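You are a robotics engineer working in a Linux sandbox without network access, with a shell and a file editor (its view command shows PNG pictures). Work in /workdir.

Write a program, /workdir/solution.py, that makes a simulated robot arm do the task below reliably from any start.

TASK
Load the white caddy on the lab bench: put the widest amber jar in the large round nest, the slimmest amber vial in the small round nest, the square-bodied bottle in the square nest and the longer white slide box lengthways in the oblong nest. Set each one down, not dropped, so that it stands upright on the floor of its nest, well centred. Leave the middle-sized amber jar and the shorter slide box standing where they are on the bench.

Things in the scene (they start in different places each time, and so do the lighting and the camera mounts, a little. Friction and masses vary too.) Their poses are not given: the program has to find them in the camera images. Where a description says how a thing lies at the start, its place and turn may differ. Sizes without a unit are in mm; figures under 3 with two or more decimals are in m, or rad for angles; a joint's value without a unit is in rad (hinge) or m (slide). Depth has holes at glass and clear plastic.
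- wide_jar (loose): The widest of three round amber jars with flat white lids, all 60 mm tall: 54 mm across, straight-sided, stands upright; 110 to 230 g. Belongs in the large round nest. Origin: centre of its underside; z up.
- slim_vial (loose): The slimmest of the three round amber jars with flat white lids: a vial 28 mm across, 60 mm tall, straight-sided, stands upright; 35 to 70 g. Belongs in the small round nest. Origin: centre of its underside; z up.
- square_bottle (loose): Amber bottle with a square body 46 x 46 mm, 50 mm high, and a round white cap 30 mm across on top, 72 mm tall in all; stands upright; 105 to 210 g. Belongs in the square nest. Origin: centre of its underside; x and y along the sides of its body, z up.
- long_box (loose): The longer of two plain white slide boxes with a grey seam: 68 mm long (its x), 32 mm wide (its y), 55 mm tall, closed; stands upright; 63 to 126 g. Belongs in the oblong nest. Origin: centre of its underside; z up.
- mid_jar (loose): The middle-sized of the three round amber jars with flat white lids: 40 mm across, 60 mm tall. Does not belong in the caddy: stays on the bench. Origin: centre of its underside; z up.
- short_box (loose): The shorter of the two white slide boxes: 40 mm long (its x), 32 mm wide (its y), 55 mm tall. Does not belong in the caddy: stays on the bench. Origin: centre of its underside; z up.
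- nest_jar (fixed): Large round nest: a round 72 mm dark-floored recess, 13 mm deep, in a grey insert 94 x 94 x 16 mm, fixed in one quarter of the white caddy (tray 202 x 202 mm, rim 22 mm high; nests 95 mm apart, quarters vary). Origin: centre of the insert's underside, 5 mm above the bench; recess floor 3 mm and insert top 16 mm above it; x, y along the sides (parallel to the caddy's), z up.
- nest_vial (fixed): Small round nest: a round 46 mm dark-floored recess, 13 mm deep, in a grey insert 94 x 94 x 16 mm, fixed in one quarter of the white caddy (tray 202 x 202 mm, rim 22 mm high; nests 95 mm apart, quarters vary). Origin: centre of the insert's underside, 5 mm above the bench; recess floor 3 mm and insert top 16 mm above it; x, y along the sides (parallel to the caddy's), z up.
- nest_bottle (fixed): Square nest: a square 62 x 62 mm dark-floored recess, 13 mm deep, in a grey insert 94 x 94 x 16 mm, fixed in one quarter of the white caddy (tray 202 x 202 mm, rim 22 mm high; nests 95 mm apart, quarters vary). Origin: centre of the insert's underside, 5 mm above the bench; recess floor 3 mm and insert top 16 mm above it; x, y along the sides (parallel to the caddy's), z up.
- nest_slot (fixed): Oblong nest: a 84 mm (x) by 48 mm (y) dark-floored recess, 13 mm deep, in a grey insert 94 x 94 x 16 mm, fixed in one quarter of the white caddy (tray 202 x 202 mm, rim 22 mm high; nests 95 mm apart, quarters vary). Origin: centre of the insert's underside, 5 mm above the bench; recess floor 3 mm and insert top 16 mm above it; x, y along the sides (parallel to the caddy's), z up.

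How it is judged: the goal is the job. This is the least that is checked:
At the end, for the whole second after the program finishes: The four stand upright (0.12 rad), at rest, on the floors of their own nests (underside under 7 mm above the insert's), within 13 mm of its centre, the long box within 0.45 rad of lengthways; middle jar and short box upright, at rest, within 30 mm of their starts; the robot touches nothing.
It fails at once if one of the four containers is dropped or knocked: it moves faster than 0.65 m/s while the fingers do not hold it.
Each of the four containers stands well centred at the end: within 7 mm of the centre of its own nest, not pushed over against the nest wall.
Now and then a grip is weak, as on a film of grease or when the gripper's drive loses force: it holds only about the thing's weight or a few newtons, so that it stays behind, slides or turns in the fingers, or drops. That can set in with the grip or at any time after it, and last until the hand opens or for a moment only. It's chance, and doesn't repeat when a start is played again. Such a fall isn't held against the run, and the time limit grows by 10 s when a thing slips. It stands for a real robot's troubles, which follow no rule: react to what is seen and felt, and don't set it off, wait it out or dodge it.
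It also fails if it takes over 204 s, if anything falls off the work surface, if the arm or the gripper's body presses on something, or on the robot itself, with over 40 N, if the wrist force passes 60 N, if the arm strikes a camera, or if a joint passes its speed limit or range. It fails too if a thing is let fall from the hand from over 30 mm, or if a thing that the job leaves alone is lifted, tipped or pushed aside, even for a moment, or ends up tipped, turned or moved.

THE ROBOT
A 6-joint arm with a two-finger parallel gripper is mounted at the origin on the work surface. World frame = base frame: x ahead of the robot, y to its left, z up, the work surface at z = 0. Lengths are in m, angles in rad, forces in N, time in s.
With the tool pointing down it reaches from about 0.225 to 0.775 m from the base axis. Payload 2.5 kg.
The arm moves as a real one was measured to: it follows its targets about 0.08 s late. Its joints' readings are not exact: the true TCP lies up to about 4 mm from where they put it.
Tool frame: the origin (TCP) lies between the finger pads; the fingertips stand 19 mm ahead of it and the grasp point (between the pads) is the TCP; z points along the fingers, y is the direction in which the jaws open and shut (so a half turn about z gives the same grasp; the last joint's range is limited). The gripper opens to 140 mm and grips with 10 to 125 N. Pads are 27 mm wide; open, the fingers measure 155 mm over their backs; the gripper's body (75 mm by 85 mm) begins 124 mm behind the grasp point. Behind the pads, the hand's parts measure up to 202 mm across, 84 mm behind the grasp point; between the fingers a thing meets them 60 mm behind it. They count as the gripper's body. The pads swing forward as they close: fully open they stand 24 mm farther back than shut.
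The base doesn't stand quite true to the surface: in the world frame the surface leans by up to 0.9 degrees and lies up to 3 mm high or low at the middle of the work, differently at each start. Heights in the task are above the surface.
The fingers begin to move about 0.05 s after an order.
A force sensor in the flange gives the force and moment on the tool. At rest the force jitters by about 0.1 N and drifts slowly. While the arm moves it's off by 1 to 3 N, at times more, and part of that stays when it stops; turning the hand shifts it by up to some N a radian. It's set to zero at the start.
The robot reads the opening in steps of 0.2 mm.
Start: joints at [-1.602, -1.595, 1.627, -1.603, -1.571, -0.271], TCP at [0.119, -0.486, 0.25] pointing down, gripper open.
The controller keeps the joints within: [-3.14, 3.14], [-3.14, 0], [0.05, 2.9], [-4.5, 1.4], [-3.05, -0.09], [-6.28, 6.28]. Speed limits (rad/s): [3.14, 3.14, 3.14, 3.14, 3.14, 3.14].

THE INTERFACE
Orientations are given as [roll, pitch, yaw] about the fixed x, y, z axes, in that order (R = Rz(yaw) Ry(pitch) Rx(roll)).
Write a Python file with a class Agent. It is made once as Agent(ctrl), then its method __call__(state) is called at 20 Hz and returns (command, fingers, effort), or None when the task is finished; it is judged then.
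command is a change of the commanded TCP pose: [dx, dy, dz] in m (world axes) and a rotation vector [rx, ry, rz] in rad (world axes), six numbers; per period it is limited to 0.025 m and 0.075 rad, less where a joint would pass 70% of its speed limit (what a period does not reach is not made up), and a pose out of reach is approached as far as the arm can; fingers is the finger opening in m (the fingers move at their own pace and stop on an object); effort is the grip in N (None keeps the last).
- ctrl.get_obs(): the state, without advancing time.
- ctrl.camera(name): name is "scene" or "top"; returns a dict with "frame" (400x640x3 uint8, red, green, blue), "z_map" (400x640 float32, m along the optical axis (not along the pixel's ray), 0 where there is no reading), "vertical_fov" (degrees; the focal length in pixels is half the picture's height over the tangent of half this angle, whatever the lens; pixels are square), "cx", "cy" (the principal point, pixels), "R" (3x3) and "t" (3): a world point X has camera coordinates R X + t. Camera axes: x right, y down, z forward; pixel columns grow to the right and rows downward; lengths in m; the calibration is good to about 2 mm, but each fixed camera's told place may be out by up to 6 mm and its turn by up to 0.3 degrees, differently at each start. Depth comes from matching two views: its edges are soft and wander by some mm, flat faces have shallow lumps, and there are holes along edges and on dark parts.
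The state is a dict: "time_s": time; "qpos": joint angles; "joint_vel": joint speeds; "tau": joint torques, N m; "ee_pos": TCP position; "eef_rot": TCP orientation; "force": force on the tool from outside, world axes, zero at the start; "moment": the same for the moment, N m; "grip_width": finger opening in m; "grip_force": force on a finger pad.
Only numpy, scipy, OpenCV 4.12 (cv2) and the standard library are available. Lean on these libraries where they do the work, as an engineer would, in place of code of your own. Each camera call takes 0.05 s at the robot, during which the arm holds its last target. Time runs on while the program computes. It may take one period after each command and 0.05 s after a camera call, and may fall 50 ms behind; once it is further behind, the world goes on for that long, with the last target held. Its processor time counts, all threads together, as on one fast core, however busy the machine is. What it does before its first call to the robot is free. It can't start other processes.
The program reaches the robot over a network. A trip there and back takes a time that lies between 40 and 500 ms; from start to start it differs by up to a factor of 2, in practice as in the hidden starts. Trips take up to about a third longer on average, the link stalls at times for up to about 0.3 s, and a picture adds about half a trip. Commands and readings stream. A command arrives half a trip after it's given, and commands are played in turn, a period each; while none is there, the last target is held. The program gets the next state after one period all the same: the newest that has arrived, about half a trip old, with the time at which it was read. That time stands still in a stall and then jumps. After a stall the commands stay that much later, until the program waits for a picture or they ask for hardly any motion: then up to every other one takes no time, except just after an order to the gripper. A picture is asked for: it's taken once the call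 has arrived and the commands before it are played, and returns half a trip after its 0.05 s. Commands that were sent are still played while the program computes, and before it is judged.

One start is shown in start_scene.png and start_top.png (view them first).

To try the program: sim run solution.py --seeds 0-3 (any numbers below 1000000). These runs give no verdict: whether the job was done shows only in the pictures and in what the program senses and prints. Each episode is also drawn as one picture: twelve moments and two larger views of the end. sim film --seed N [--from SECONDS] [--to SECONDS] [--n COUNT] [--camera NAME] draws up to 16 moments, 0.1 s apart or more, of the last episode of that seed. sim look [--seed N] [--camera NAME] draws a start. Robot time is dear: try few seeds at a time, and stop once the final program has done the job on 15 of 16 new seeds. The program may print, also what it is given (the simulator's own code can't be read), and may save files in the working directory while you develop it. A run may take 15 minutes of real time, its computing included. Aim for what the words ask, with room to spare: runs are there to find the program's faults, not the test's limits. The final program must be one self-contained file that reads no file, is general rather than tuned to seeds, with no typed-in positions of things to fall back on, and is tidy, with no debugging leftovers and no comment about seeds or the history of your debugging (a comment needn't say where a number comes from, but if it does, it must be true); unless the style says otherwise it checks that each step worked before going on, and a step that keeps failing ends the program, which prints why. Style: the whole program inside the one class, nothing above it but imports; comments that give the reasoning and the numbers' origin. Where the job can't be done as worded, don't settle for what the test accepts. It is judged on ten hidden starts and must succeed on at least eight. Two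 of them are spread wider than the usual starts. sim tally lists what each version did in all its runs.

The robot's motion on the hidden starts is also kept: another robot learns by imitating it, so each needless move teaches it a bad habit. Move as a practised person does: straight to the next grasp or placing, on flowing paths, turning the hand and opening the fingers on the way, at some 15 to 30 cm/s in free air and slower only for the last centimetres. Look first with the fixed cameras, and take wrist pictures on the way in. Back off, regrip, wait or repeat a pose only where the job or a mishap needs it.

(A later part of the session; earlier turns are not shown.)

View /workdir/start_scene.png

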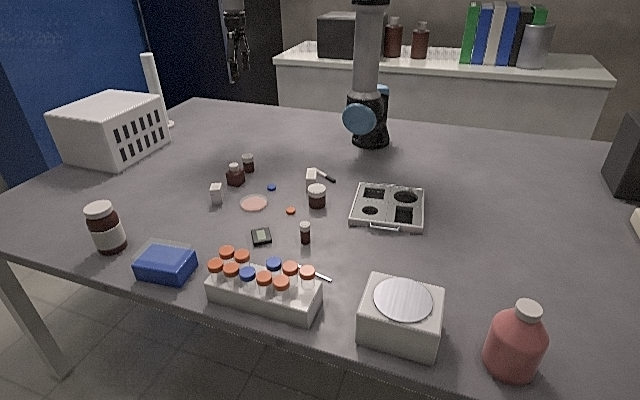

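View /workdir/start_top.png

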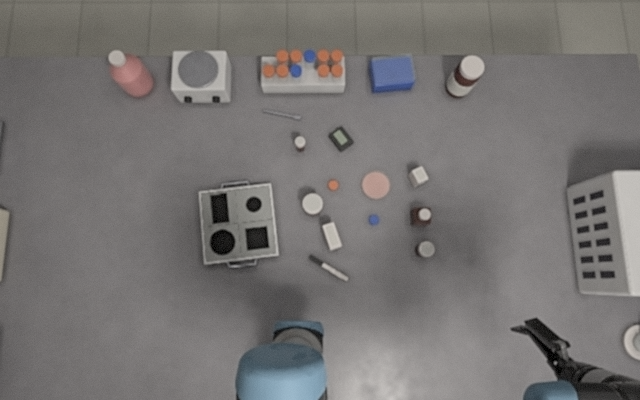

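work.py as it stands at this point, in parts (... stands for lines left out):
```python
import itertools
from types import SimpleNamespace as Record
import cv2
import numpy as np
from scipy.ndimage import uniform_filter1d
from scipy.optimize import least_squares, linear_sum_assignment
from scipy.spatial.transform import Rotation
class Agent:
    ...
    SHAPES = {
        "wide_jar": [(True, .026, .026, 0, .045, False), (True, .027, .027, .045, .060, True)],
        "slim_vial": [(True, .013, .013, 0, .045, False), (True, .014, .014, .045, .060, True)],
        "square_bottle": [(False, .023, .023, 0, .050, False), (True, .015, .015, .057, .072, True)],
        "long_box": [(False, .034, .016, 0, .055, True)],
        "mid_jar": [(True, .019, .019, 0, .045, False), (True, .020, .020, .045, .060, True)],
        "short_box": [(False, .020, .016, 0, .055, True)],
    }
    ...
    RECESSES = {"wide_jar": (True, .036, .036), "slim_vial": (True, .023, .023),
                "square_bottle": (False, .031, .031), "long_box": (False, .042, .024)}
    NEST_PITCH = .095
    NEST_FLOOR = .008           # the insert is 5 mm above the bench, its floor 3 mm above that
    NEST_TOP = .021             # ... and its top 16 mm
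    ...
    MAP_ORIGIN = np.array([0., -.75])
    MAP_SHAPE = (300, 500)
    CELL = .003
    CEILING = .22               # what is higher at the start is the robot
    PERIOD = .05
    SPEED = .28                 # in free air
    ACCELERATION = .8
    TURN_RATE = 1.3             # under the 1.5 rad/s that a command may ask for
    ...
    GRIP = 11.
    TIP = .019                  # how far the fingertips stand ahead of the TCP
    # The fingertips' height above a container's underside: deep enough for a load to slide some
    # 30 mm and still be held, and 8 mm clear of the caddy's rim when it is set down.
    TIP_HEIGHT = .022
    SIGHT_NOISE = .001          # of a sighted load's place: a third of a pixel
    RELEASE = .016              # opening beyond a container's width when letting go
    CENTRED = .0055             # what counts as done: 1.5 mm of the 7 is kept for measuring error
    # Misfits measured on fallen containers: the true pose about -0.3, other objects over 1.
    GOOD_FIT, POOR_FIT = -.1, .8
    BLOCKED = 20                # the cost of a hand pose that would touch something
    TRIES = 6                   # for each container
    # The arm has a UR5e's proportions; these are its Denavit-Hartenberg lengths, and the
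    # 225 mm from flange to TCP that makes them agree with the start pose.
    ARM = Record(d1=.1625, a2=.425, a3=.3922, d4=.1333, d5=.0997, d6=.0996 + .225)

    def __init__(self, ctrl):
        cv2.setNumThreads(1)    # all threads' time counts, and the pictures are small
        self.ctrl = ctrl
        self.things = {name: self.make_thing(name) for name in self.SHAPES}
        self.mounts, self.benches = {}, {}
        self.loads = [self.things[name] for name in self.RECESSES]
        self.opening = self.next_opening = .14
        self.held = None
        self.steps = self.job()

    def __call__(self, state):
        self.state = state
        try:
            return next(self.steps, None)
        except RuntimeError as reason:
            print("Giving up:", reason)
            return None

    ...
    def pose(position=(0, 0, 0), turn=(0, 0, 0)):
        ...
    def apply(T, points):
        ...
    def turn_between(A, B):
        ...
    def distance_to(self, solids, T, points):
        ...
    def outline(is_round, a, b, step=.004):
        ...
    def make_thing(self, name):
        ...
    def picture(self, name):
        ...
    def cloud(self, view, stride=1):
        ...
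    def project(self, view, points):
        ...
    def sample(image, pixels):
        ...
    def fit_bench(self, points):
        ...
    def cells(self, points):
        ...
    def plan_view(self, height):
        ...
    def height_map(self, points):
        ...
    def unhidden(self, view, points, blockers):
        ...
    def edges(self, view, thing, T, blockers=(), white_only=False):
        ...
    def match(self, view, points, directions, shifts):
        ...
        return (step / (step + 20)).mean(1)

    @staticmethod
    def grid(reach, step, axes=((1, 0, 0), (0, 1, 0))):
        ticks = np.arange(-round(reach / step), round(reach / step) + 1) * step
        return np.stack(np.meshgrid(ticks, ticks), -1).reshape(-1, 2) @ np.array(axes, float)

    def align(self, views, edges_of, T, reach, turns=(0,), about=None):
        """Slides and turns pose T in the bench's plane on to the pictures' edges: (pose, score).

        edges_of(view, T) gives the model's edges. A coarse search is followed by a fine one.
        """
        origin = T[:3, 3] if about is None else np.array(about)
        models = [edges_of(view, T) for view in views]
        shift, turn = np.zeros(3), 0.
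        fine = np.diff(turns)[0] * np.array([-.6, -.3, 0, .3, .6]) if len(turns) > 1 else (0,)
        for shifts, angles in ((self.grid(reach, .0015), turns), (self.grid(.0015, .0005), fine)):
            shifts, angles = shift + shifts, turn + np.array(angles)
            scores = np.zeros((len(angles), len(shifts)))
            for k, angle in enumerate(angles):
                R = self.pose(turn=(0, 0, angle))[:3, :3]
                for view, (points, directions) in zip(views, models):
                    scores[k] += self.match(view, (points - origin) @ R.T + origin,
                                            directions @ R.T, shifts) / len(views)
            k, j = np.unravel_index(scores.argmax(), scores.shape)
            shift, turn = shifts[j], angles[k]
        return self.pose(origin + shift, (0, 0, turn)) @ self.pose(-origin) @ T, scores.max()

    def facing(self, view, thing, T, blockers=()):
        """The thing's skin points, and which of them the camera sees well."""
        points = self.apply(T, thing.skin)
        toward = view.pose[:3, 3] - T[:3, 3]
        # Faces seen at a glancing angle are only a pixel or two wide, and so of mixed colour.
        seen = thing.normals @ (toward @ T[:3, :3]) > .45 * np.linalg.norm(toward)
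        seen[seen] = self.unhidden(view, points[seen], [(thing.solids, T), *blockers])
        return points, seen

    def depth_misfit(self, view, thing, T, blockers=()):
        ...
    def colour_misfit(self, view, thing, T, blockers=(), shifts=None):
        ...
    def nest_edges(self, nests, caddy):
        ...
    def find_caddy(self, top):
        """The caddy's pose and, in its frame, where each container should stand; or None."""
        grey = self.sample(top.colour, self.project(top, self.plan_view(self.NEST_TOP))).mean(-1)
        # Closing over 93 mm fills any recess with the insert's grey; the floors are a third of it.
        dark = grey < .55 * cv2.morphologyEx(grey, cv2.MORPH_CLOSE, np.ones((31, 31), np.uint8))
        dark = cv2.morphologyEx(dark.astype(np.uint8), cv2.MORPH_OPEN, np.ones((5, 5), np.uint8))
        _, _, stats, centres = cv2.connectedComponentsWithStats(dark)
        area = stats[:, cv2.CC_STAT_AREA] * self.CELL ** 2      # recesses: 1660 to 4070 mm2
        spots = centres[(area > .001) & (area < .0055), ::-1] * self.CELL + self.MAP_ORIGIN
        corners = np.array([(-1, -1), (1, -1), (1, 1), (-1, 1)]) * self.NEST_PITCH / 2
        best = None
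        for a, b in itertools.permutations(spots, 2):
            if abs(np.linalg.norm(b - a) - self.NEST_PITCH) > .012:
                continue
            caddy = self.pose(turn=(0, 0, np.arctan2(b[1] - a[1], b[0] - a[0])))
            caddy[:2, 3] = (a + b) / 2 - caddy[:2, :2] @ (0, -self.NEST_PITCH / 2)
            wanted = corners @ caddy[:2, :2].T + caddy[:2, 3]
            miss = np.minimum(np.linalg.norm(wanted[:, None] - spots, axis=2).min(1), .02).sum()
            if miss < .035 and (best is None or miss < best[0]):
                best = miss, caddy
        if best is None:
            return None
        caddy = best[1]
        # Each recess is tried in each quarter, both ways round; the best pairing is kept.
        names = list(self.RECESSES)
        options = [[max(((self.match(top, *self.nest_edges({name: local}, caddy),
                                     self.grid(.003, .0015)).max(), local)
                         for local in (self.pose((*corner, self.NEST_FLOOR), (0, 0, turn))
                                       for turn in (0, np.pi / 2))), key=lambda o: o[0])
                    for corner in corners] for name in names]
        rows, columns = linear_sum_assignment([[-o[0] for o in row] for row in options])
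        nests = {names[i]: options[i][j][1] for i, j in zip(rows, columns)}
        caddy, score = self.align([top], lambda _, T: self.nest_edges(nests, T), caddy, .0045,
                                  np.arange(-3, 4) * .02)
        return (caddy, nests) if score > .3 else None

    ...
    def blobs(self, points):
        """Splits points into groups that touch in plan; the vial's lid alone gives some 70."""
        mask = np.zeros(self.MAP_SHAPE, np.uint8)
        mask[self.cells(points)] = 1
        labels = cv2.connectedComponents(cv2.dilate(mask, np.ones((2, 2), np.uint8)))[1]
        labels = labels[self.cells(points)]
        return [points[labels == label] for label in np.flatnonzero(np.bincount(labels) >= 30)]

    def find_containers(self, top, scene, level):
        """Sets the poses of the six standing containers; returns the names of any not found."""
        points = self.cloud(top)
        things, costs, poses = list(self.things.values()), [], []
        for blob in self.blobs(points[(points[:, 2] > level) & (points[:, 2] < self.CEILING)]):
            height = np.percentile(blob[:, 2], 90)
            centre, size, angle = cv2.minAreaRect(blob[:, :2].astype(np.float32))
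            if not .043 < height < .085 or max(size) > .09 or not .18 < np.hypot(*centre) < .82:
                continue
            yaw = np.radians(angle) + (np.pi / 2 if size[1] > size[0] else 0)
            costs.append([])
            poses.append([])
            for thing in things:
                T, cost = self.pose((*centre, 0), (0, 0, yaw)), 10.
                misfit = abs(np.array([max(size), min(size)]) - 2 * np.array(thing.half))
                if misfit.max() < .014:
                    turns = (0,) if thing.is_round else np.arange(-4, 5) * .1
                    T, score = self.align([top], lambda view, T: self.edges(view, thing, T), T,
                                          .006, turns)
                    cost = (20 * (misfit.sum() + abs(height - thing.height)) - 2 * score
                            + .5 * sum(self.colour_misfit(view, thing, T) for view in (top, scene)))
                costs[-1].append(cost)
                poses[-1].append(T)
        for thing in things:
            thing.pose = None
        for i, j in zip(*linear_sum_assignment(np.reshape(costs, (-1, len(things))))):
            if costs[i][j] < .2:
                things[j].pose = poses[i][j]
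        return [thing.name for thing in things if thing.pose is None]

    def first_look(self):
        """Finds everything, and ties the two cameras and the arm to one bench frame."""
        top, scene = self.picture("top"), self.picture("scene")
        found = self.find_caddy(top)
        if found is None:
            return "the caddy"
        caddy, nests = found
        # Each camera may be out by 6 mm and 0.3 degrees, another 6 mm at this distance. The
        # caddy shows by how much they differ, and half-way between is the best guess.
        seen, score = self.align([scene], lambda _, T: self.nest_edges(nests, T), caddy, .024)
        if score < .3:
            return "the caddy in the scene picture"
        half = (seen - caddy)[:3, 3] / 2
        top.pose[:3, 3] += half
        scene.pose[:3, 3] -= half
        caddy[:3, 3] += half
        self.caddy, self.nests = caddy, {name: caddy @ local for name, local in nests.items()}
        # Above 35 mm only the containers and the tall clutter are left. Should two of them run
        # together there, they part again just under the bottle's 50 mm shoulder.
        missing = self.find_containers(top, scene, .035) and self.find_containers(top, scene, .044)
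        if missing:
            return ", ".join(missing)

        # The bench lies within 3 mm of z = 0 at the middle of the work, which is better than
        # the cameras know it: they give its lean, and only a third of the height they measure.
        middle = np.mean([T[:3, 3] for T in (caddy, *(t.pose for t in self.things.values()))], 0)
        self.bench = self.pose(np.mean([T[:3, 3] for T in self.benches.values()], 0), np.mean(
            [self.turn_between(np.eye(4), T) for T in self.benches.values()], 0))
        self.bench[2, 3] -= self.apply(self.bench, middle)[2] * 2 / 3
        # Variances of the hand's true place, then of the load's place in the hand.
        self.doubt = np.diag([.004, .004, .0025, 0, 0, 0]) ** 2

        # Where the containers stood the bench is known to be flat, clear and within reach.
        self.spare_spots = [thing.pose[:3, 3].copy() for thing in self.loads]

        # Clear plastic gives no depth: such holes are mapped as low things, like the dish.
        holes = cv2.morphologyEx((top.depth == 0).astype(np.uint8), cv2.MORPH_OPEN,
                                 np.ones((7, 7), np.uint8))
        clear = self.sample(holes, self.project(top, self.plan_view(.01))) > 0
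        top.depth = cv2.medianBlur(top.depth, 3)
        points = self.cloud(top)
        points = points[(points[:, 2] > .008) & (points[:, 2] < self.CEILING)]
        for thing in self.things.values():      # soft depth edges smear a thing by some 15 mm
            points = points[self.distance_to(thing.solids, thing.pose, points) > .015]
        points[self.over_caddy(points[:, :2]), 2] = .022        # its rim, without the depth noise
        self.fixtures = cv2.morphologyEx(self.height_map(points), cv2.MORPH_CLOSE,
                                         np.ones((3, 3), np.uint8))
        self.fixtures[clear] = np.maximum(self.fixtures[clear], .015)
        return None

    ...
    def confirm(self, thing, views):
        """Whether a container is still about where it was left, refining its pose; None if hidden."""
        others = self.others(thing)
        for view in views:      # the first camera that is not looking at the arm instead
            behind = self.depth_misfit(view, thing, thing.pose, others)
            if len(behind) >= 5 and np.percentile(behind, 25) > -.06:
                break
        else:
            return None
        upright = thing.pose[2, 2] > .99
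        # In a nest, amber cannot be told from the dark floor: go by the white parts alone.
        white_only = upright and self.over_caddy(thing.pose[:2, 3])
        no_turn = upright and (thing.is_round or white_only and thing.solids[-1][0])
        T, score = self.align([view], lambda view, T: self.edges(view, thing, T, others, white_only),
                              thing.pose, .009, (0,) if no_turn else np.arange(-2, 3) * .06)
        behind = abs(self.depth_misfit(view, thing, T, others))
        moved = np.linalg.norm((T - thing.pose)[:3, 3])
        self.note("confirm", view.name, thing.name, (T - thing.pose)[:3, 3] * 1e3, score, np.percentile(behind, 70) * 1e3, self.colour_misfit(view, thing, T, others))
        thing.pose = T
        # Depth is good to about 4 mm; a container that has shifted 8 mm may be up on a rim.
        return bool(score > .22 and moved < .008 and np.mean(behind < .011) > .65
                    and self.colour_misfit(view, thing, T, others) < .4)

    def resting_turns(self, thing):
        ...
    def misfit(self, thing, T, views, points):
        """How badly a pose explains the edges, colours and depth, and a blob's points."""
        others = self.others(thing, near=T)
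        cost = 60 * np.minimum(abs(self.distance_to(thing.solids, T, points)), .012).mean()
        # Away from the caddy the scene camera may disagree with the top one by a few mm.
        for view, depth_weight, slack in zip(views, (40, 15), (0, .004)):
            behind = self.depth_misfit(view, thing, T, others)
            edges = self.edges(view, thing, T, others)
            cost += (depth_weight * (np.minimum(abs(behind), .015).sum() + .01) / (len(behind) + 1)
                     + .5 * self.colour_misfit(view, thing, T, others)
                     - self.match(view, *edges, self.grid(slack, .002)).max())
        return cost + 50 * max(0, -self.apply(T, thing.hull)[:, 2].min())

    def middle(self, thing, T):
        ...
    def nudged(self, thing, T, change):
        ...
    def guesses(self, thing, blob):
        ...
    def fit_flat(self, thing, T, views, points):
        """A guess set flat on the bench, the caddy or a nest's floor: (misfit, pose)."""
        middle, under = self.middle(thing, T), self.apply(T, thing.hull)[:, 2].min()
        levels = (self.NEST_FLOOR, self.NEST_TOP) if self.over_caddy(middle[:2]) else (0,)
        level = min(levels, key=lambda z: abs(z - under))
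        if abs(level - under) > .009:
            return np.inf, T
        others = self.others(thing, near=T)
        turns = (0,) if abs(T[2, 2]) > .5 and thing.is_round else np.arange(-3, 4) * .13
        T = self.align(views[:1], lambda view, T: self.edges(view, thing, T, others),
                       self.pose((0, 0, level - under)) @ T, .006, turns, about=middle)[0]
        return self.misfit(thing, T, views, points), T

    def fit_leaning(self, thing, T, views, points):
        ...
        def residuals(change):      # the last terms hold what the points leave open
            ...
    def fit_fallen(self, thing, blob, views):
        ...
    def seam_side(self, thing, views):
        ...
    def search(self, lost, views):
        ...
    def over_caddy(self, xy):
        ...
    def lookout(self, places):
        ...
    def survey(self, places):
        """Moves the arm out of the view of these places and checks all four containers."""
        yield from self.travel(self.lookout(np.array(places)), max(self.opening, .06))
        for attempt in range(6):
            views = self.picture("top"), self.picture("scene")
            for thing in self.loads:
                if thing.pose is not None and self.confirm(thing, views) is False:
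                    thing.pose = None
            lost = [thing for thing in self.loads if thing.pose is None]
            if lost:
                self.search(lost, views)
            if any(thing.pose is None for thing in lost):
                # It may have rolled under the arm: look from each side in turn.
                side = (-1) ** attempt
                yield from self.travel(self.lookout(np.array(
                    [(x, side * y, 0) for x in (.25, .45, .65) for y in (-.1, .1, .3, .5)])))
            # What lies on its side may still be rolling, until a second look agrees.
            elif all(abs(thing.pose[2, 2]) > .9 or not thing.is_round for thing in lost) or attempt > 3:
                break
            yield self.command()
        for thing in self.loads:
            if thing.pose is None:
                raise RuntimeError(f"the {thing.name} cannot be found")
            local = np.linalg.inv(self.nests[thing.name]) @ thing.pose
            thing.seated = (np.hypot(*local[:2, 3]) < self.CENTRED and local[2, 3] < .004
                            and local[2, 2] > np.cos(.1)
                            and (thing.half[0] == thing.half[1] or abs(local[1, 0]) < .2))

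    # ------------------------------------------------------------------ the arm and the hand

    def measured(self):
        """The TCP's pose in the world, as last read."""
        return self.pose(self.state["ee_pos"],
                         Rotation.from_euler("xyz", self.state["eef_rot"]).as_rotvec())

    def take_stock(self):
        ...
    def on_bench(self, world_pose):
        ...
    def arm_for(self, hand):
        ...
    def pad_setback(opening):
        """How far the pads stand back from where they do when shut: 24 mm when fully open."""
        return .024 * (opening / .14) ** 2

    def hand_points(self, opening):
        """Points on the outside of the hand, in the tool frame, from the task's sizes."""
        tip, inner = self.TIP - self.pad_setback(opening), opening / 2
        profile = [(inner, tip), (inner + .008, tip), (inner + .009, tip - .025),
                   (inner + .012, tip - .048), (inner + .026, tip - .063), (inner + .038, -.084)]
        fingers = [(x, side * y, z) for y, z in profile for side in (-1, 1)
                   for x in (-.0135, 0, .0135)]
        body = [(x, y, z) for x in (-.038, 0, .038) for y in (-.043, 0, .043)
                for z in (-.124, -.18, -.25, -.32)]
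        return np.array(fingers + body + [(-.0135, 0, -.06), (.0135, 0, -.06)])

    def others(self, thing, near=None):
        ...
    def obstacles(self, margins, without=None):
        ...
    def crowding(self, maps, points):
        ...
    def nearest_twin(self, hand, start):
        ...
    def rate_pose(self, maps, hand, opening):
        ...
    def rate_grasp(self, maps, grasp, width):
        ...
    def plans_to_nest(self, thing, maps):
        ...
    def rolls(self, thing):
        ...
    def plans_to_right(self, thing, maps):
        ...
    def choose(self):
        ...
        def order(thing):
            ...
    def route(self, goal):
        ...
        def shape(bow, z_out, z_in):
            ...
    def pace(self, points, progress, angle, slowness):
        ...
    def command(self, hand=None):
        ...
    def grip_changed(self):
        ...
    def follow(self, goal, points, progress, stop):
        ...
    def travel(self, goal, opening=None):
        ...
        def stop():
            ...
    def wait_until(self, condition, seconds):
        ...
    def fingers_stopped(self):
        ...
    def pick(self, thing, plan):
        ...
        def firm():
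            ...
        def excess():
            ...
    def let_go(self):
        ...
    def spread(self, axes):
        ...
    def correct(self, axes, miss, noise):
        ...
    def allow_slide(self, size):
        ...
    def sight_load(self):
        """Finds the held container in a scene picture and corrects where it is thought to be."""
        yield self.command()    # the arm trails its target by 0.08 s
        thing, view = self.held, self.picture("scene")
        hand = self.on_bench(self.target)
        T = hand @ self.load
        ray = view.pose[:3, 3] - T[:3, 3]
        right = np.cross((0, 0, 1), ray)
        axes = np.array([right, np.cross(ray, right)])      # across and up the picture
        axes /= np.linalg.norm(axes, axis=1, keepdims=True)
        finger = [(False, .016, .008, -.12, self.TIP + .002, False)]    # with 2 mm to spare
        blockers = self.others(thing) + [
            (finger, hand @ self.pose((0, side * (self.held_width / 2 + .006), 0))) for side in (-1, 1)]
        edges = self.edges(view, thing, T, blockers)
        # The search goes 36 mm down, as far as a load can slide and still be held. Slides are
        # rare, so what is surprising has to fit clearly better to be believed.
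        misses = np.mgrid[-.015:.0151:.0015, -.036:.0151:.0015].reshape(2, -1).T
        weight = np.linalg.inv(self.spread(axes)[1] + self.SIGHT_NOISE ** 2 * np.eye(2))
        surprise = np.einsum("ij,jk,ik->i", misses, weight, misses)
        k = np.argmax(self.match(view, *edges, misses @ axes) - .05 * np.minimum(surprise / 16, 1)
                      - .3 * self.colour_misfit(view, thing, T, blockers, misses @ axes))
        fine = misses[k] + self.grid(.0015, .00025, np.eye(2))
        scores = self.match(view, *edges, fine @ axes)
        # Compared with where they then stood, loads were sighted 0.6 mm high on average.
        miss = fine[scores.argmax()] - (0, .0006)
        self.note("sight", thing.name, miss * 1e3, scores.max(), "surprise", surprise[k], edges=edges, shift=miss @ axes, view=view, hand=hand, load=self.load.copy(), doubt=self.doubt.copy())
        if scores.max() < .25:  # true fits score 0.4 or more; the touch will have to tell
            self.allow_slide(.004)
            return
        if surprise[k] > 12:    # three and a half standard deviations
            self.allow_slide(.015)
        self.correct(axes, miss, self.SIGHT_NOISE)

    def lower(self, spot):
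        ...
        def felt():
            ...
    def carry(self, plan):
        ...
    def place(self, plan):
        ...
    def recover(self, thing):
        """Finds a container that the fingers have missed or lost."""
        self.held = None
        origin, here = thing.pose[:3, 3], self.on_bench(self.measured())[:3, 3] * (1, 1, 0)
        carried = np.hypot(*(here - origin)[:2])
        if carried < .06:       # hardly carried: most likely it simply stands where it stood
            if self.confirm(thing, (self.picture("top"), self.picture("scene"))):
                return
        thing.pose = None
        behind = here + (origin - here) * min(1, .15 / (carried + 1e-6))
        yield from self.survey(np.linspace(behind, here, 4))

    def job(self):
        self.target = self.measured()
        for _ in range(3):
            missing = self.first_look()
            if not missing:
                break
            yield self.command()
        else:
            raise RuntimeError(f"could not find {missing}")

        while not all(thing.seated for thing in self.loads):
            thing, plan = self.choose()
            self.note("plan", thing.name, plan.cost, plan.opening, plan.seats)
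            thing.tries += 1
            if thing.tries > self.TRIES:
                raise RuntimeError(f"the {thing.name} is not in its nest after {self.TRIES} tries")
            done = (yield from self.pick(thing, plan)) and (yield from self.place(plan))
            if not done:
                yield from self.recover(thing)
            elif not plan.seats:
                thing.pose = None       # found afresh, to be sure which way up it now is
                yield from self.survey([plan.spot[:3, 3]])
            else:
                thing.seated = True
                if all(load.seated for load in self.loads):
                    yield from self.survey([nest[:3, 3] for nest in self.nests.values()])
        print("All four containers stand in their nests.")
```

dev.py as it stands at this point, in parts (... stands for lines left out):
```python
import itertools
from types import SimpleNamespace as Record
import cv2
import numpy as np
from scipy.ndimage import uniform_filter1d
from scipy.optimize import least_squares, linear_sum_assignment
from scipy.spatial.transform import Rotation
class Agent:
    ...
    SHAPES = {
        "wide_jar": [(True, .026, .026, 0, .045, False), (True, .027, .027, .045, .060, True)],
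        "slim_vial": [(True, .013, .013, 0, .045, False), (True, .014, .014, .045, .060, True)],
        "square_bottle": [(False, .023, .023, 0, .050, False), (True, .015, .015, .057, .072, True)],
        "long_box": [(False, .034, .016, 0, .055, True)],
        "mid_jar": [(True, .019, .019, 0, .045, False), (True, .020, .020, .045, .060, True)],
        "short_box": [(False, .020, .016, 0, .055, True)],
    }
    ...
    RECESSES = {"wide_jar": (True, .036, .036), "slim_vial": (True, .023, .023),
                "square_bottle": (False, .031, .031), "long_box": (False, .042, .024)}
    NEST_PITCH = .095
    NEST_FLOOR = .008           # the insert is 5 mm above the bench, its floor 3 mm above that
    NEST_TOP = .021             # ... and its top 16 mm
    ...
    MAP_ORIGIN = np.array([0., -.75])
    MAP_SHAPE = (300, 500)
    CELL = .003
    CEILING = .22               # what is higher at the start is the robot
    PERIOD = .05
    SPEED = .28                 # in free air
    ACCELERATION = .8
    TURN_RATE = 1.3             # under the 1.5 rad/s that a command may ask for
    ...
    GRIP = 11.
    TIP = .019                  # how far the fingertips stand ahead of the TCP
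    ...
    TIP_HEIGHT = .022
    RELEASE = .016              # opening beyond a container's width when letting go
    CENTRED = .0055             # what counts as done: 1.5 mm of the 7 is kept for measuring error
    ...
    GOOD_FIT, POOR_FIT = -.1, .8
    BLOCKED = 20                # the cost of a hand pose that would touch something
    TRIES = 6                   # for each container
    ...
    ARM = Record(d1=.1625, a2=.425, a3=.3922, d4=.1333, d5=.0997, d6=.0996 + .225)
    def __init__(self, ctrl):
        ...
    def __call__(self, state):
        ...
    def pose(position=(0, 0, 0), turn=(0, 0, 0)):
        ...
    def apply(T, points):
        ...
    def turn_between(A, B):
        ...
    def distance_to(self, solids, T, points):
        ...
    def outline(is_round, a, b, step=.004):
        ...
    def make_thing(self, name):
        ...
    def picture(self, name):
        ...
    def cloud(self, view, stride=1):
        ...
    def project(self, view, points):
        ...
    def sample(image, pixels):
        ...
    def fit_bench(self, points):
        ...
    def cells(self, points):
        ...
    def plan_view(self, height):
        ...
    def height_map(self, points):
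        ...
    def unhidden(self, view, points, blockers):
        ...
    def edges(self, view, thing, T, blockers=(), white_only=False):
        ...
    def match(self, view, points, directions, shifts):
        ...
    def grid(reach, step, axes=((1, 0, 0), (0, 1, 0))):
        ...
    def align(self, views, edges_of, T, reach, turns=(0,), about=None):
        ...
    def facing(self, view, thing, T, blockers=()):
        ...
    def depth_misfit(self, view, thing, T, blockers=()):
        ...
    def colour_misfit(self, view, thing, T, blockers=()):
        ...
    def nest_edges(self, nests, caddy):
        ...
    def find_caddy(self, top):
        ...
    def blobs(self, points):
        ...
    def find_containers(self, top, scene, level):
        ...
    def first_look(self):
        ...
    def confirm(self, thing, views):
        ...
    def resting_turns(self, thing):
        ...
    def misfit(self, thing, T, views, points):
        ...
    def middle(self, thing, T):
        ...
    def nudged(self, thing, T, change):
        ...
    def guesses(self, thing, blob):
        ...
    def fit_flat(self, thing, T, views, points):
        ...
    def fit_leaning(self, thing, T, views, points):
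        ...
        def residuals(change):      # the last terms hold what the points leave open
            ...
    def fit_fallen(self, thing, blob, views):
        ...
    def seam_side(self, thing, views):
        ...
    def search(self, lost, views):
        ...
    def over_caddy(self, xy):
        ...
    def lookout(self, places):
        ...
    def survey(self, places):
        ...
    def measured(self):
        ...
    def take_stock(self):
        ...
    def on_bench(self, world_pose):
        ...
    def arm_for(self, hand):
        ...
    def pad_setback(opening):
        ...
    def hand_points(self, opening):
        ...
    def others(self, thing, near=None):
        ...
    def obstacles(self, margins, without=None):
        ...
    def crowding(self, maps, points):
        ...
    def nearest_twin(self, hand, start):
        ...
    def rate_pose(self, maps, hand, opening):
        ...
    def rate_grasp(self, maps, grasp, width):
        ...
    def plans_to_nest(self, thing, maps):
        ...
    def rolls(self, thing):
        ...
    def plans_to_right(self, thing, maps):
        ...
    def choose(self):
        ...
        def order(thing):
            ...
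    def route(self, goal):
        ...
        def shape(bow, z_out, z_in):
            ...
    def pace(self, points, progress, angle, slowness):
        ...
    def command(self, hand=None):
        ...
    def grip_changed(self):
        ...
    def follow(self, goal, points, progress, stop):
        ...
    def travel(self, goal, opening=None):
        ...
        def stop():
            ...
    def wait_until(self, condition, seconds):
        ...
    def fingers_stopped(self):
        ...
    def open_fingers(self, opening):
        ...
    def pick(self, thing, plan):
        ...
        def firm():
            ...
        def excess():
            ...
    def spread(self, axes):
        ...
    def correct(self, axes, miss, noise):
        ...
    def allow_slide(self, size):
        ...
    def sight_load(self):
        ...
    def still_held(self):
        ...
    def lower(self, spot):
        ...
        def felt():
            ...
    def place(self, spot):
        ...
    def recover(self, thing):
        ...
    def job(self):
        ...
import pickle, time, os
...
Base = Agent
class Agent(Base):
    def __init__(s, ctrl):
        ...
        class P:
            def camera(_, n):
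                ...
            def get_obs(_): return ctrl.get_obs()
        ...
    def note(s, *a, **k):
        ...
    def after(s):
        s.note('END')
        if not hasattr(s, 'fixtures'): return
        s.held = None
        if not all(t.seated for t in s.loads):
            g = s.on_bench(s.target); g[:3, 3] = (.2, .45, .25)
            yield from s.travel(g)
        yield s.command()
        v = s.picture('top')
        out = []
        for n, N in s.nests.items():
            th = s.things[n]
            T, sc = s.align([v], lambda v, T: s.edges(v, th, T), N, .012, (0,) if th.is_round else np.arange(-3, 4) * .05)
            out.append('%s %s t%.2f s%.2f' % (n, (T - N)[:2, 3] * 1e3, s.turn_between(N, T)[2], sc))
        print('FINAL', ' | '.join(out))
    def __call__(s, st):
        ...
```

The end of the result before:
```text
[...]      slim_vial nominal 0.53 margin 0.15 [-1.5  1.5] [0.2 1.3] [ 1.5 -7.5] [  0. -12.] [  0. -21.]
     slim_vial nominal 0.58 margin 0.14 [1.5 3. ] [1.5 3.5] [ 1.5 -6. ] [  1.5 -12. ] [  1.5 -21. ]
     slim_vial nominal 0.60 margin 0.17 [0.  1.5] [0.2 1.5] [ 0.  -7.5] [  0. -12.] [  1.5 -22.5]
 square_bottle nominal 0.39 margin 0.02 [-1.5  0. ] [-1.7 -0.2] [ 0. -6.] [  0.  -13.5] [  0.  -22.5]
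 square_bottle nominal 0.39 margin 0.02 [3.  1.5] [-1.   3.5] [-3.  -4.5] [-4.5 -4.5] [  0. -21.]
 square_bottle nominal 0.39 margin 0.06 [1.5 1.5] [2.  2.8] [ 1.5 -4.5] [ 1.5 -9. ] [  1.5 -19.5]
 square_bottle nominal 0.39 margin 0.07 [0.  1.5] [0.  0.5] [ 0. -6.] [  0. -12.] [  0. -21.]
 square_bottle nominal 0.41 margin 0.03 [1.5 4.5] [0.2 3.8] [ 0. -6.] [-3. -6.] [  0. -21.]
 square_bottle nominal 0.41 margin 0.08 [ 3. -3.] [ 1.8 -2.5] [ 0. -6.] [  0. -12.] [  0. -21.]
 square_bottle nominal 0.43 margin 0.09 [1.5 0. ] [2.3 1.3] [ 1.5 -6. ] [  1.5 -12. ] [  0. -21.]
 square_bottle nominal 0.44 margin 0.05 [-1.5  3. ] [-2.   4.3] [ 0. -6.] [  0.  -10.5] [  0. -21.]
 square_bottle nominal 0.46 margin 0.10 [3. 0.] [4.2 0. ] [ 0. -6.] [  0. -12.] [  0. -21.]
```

```bash
cd /workdir; python3 - <<'E'
s=open('work.py').read()
def rep(a,b):
    global s
    assert a in s,a
    s=s.replace(a,b)
def between(a,b,new):
    global s
    i=s.index(a);j=s.index(b,i) if b else len(s);s=s[:i]+new+s[j:]
between("    def align(","    def facing(",'''    def align(self, view, edges, T, reach, turns=(0,), about=None):
        """Slides and turns pose T, with its edges, in the bench's plane on to the picture's edges.

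        A coarse search is followed by a fine one. Returns (pose, score).
        """
        origin = T[:3, 3] if about is None else about
        points, directions = edges[0] - origin, edges[1]
        shift, turn = np.zeros(3), 0.
        fine = np.diff(turns)[0] * np.array([-.6, -.3, 0, .3, .6]) if len(turns) > 1 else (0,)
        for shifts, angles in ((self.grid(reach, .0015), turns), (self.grid(.0015, .0005), fine)):
            shifts, angles = shift + shifts, turn + np.array(angles)
            turned = [self.pose(origin, (0, 0, angle)) for angle in angles]
            scores = np.array([self.match(view, self.apply(R, points), directions @ R[:3, :3].T, shifts)
                               for R in turned])
            k, j = np.unravel_index(scores.argmax(), scores.shape)
            shift, turn = shifts[j], angles[k]
        return self.pose(origin + shift, (0, 0, turn)) @ self.pose(-origin) @ T, scores.max()

''')
rep("self.align([top], lambda _, T: self.nest_edges(nests, T), caddy,","self.align(top, self.nest_edges(nests, caddy), caddy,")
rep("self.align([scene], lambda _, T: self.nest_edges(nests, T), caddy,","self.align(scene, self.nest_edges(nests, caddy), caddy,")
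rep('''self.align([top], lambda view, T: self.edges(view, thing, T), T,
                                          .006, turns)
                    cost = (20 * (misfit.sum() + abs(height - thing.height)) - 2 * score
                            + .5 * sum(self.colour_misfit(view, thing, T) for view in (top, scene)))
''','''self.align(top, self.edges(top, thing, T), T, .006, turns)
                    # Size tells most of them apart; outline and colour tell jars from boxes.
                    cost = (20 * (misfit.sum() + abs(height - thing.height)) - 2 * score
                            + .5 * sum(self.colour_misfit(view, thing, T) for view in (top, scene)))
''')
rep("self.align([view], lambda view, T: self.edges(view, thing, T, others, white_only),","self.align(view, self.edges(view, thing, thing.pose, others, white_only),")
rep('''        others = self.others(thing, near=T)
        turns = (0,) if abs(T[2, 2]) > .5 and thing.is_round else np.arange(-3, 4) * .13
        T = self.align(views[:1], lambda view, T: self.edges(view, thing, T, others),
                       self.pose((0, 0, level - under)) @ T, .006, turns, about=middle)[0]
''','''        T = self.pose((0, 0, level - under)) @ T
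        edges = self.edges(views[0], thing, T, self.others(thing, near=T))
        turns = (0,) if abs(T[2, 2]) > .5 and thing.is_round else np.arange(-3, 4) * .13
        T = self.align(views[0], edges, T, .006, turns, about=middle)[0]
''')
rep("gives some 70","gives some 80")
rep("true fits score 0.4 or more; the touch will have to tell","true fits score about 0.4 to 0.6; the touch will have to tell")
rep("    # Misfits measured on fallen containers: the true pose about -0.3, other objects over 1.\n","    # A fallen container's true pose was measured to give a misfit of -0.2 to -0.6.\n")
rep("""its crowding, and that of the wrist's 120 mm housings.\"\"\"""","""its crowding, with 60 mm round the wrist's joints.\"\"\"""")
rep("in the tool frame, from the task's sizes.","in the tool frame, after the task's sizes.")
rep("""24 mm when fully open.\"\"\"
""","""24 mm when fully open.\"\"\"
        # They swing on an arc, which is close to a parabola.
""")
between("        self.mounts, self.benches = {}, {}","        self.steps = self.job()",'''        self.loads = [self.things[name] for name in self.RECESSES]
        self.mounts, self.benches = {}, {}      # each camera's pose, and the bench as it sees it
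        self.bench = None                       # the bench frame's pose in the arm's world frame
        self.caddy = self.nests = None          # poses; a nest's is where its container should stand
        self.fixtures = None                    # height map of all but the six containers
        self.spare_spots = None                 # places for standing up a fallen container
        self.state = self.target = None         # the newest reading, and the commanded pose
        self.opening = self.next_opening = .14
        self.held = self.held_width = None
        self.load = None                        # the held container's pose in the tool frame
        self.doubt = None                       # covariance of the hand's place and the load's in it
''')
rep("        # Variances of the hand's true place, then of the load's place in the hand.\n","        # The two cameras' mean error and the arm's own come to about 4 mm, less in height.\n")
between("            local = np.linalg.inv(self.nests[thing.name]) @ thing.pose","    # ------------------------------------------------------------------ the arm and",'''            self.judge(thing)

    def judge(self, thing):
        """Notes whether a container, as last seen, stands in its nest with room to spare."""
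        local = np.linalg.inv(self.nests[thing.name]) @ thing.pose
        lengthways = thing.half[0] == thing.half[1] or abs(local[1, 0]) < .2
        thing.seated = (np.hypot(*local[:2, 3]) < self.CENTRED and local[2, 3] < .004
                        and local[2, 2] > np.cos(.1) and lengthways)

''')
rep('''self.picture("scene"))):
                return
''','''self.picture("scene"))):
                self.judge(thing)
                return
''')
between("        while not all(thing.seated for thing in self.loads):",None,'''        while not all(thing.seated for thing in self.loads):
            thing, plan = self.choose()
            self.note("plan", thing.name, plan.cost, plan.opening, plan.seats)
            thing.tries += 1
            if thing.tries > self.TRIES:
                raise RuntimeError(f"the {thing.name} is not in its nest after {self.TRIES} tries")
            if thing.tries > 1:
                print(f"Going for the {thing.name} again" + ("." if plan.seats else ": it has fallen."))
            if not ((yield from self.pick(thing, plan)) and (yield from self.place(plan))):
                print(f"The grip on the {thing.name} failed.")
                yield from self.recover(thing)
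            elif plan.seats:
                thing.seated = True
            else:
                thing.pose = None       # found afresh, to be sure which way up it now is
                yield from self.survey([plan.spot[:3, 3]])
            if all(load.seated for load in self.loads):
                # Withdrawing the arm also gives the top camera its view for the last check.
                yield from self.survey([nest[:3, 3] for nest in self.nests.values()])

        print("Caddy loaded. Seen off centre by:", ", ".join(
            f"{t.name} {1000 * np.hypot(*(t.pose - self.nests[t.name])[:2, 3]):.1f} mm"
            for t in self.loads))
''')
rep("    def job(self):\n","    def job(self):\n        \"\"\"The whole task, as a stream of commands.\"\"\"\n")
open('work.py','w').write(s)
w=open('wrap.txt').read()
i=w.index("        if not hasattr(s, 'fixtures')");j=w.index("    def __call__")
w=w[:i]+"        yield s.command()\n"+w[j:]
open('wrap.txt','w').write(w)
E
cat > inject.txt <<'E'

Dev = Agent
class Agent(Dev):
    # Development only: turns the jar and the box upside down by two rolls, then lets the program find them.
    def place(s, plan):
        th = s.held
        if th.name not in ('long_box', 'slim_vial') or th.tries > 1: return (yield from super().place(plan))
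        hand = s.on_bench(s.target)
        g = hand @ s.pose(turn=(0, dict(slim_vial=.7, long_box=1.05)[th.name] * (-1 if hand[:2, 0] @ hand[:2, 3] > 0 else 1), 0))
        g[2, 3] += .008 - min(s.apply(g @ s.load, th.hull)[:, 2].min(), s.apply(g, s.hand_points(s.held_width))[:, 2].min())
        yield from s.travel(g)
        yield from s.let_go()
        for _ in range(10): yield s.command()
        th.pose = g @ s.load
        yield from s.travel(s.pose((0, 0, .1)) @ g)
        th.flip = th.name == 'slim_vial'
        return False
    def choose(s):
        for th in s.loads:
            if getattr(th, 'flip', False) and abs(th.pose[2, 2]) < .3:
                th.flip = False; th.pose = th.pose @ s.pose((0, 0, th.height), (np.pi, 0, 0)); s.note('FLIPPED')
        return super().choose()
E
cat work.py wrap.txt inject.txt > dev2.py; sim run dev2.py --seeds 12 | grep -v confirm; cat work.py wrap.txt > dev.py;  sim run dev.py --seeds 13-16 | grep -v -E 'confirm| off '
```

```text
seed 12: ran (147.13 s, 3.59 s of it while the program computed)
  peaks (forces smoothed over 0.04 s; joint_speed as a share of its limit): {'wrist_N': 17.88, 'joint_speed': 0.48}
  printed:
    1.00 plan wide_jar 0.745 0.086 True
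    7.76 sight wide_jar [ 2.75 -1.85] 0.442 surprise 0.824
    9.67 touch -0.897
    9.72 off [-0.71 -0.19] [ 0.   -2.87 -7.97]
    10.22 plan long_box 0.346 0.064 True
    The grip on the long_box failed.
    22.26 fits long_box [('-0.25', '0.00', 34), ('-0.21', '0.00', 34), ('-0.10', '0.00', 34), ('-0.09', '0.00', 34), ('0.09', '0.00', 34)]
    22.26 seam 0.27270508
    22.26 found long_box -0.248 [ 441.26 -140.39   34.  ] [-1.    0.01 -0.  ]
    22.26 plan square_bottle 0.467 0.078 True
    28.02 sight square_bottle [ 1.75 -0.35] 0.452 surprise 0.330
    29.77 touch -0.508
    29.82 off [-0.36 -0.09] [-1.29 -3.71 -7.99]
    30.26 plan long_box 1.623 0.064 False
    Going for the long_box again: it has fallen.
    39.47 touch 4.309
    44.23 fits long_box [('-0.50', '-1.00', 55), ('-0.50', '1.00', 0), ('-0.11', '-1.00', 55), ('-0.10', '1.00', 0), ('-0.07', '-1.00', 55)]
    44.23 seam 19.469727
    44.23 found long_box -0.502 [ 403.92 -141.3    55.  ] [ 0.  0. -1.]
    44.23 plan slim_vial 0.043 0.060 True
    The grip on the slim_vial failed.
    55.76 fits slim_vial [('-0.57', '0.00', 14), ('0.02', '0.00', 14), ('0.02', '0.00', 14), ('0.18', '0.00', 14), ('0.42', '0.00', 14)]
    55.76 found slim_vial -0.565 [ 527.98 -158.67   14.  ] [ 1.   -0.01  0.  ]
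    57.23 FLIPPED
    57.23 plan slim_vial 1.606 0.060 False
    Going for the slim_vial again: it has fallen.
    67.57 touch 2.948
    72.38 fits slim_vial [('-0.24', '-0.99', 62), ('-0.19', '-0.97', 62), ('0.03', '-1.00', 60), ('0.40', '1.00', 0), ('inf', '0.00', 46)]
    72.38 found slim_vial -0.239 [ 542.69 -156.69   62.02] [ 0.14 -0.06 -0.99]
    72.38 plan slim_vial 6.926 0.060 False
    Going for the slim_vial again: it has fallen.
    81.22 touch 6.866
    85.54 fits slim_vial [('-0.57', '0.00', 14), ('-0.17', '0.00', 14), ('0.15', '0.00', 14), ('0.17', '0.00', 14), ('0.17', '0.00', 14)]
    85.54 found slim_vial -0.568 [ 544.83 -156.93   14.  ] [ 0.87 -0.49  0.  ]
    86.93 plan slim_vial 1.425 0.060 False
    Going for the slim_vial again: it has fallen.
    97.19 touch 3.291
    101.65 fits slim_vial [('-0.57', '1.00', 0), ('0.79', '-1.00', 60), ('inf', '0.00', 45), ('inf', '0.00', 45), ('inf', '0.00', 45)]
    101.65 found slim_vial -0.565 [ 546.31 -155.69    0.  ] [0. 0. 1.]
    101.65 plan slim_vial 0.540 0.060 True
    Going for the slim_vial again.
    107.17 sight slim_vial [-0.25  0.15] 0.403 surprise 0.518
    108.78 touch -0.082
    108.80 off [-0.06 -0.01] [-1.37 -3.57 -8.  ]
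    109.28 plan long_box 7.196 0.100 False
    Going for the long_box again: it has fallen.
    118.83 touch 6.986
    123.12 fits long_box [('-0.53', '0.00', 16), ('-0.53', '0.00', 16), ('-0.22', '0.00', 16), ('-0.22', '0.00', 16), ('-0.12', '0.00', 16)]
    123.12 seam 182.29492
    123.12 found long_box -0.530 [ 404.2  -136.32   16.  ] [-0.15 -0.99  0.  ]
    123.12 plan long_box 1.170 0.100 False
    Going for the long_box again: it has fallen.
    130.85 touch 6.331
    135.30 fits long_box [('-0.48', '-1.00', 55), ('-0.45', '1.00', 0), ('-0.08', '-1.00', 55), ('-0.07', '1.00', 0), ('-0.06', '-1.00', 55)]
    135.30 seam 32.033447
    135.30 found long_box -0.482 [ 401.85 -135.86    0.  ] [-0. -0.  1.]
    135.30 plan long_box 0.937 0.064 True
    Going for the long_box again.
    140.97 sight long_box [2.  0.4] 0.517 surprise 0.910
    142.25 touch 0.127
    142.30 off [0.1  0.01] [-2.41 -4.24 -8.01]
    Caddy loaded. Seen off centre by: wide_jar 2.0 mm, slim_vial 2.0 mm, square_bottle 0.5 mm, long_box 1.5 mm
    144.12 END
    log_20316677.pkl
seed 12 drawn, picture: /workdir/pics/film_19_12.png
1 run
seed 13: ran (44.16 s, 0.36 s of it while the program computed)
  peaks (forces smoothed over 0.04 s; joint_speed as a share of its limit): {'wrist_N': 22.72, 'joint_speed': 0.2}
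  printed:
    1.36 plan square_bottle 0.806 0.078 True
    9.11 sight square_bottle [ 6.   -0.35] 0.419 surprise 2.092
    10.31 touch 0.776
    11.01 plan slim_vial 0.897 0.060 True
    17.83 sight slim_vial [  1.5  -24.35] 0.467 surprise 130.745
    22.12 touch None
    22.69 plan long_box 0.205 0.064 True
    28.65 sight long_box [1.25 3.15] 0.565 surprise 2.513
    29.68 touch 1.714
    30.29 plan wide_jar 0.115 0.086 True
    37.18 sight wide_jar [-0.75 -0.6 ] 0.423 surprise 0.000
    38.58 touch 0.114
    40.83 END
    log_20491523.pkl
seed 14: ran (36.96 s, 0.24 s of it while the program computed)
  peaks (forces smoothed over 0.04 s; joint_speed as a share of its limit): {'wrist_N': 19.9, 'joint_speed': 0.28}
  printed:
    0.87 plan slim_vial 0.743 0.060 True
    7.37 sight slim_vial [6.25 2.4 ] 0.531 surprise 5.380
    8.62 touch 0.158
    9.08 plan wide_jar 0.033 0.086 True
    14.10 sight wide_jar [ 0.25 -0.1 ] 0.429 surprise 0.000
    15.65 touch -0.548
    16.28 plan square_bottle 0.932 0.078 True
    22.85 sight square_bottle [-0.5   1.65] 0.429 surprise 0.508
    23.95 touch 0.351
    24.38 plan long_box 1.791 0.064 True
    30.68 sight long_box [ 0.5  -0.35] 0.686 surprise 0.000
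    32.18 touch -0.603
    34.32 END
    log_20454193.pkl
seed 15: ran (47.69 s, 0.53 s of it while the program computed)
  peaks (forces smoothed over 0.04 s; joint_speed as a share of its limit): {'wrist_N': 15.59, 'joint_speed': 0.23}
  printed:
    1.09 plan long_box 1.290 0.064 True
    5.10 slip 0.000 0.000
    The grip on the long_box failed.
    9.02 fits long_box [('-0.46', '-1.00', 55), ('-0.43', '1.00', 0), ('-0.13', '-1.00', 55), ('-0.11', '1.00', 0), ('-0.06', '-1.00', 55)]
    9.02 seam 0.000
    9.02 found long_box -0.460 [ 450.17 -410.97    0.  ] [-0. -0.  1.]
    9.02 plan long_box 2.129 0.054 True
    Going for the long_box again.
    14.83 sight long_box [2.75 0.65] 0.561 surprise 1.769
    16.68 touch -1.070
    17.20 plan square_bottle 0.301 0.078 True
    23.82 sight square_bottle [0.75 0.15] 0.532 surprise 0.000
    25.54 touch -0.972
    26.09 plan slim_vial 0.181 0.060 True
    32.70 sight slim_vial [2.75 3.4 ] 0.519 surprise 2.633
    34.50 touch -0.212
    35.03 plan wide_jar 0.011 0.086 True
    40.64 sight wide_jar [-1.5   0.65] 0.552 surprise 1.120
    42.37 touch -0.320
    44.71 END
    log_20517995.pkl
seed 16: ran (38.18 s, 0.21 s of it while the program computed)
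  peaks (forces smoothed over 0.04 s; joint_speed as a share of its limit): {'wrist_N': 13.54, 'joint_speed': 0.43}
  printed:
    1.20 plan long_box 1.272 0.064 True
    7.71 sight long_box [3.25 0.9 ] 0.530 surprise 0.388
    9.02 touch 0.564
    9.66 plan wide_jar 0.136 0.086 True
    15.55 sight wide_jar [-3.  -0.1] 0.495 surprise 0.473
    16.91 touch 0.035
    17.48 plan slim_vial 0.155 0.060 True
    22.25 sight slim_vial [-0.5  0.4] 0.503 surprise 0.540
    23.60 touch 0.626
    24.23 plan square_bottle 0.515 0.078 True
    30.69 sight square_bottle [-1.5  -1.85] 0.450 surprise 0.931
    32.54 touch -0.692
    34.83 END
    log_20462421.pkl
seed 13 drawn, picture: /workdir/pics/film_23_13.png
seed 14 drawn, picture: /workdir/pics/film_23_14.png
seed 15 drawn, picture: /workdir/pics/film_23_15.png
seed 16 drawn, picture: /workdir/pics/film_23_16.png
4 run
```

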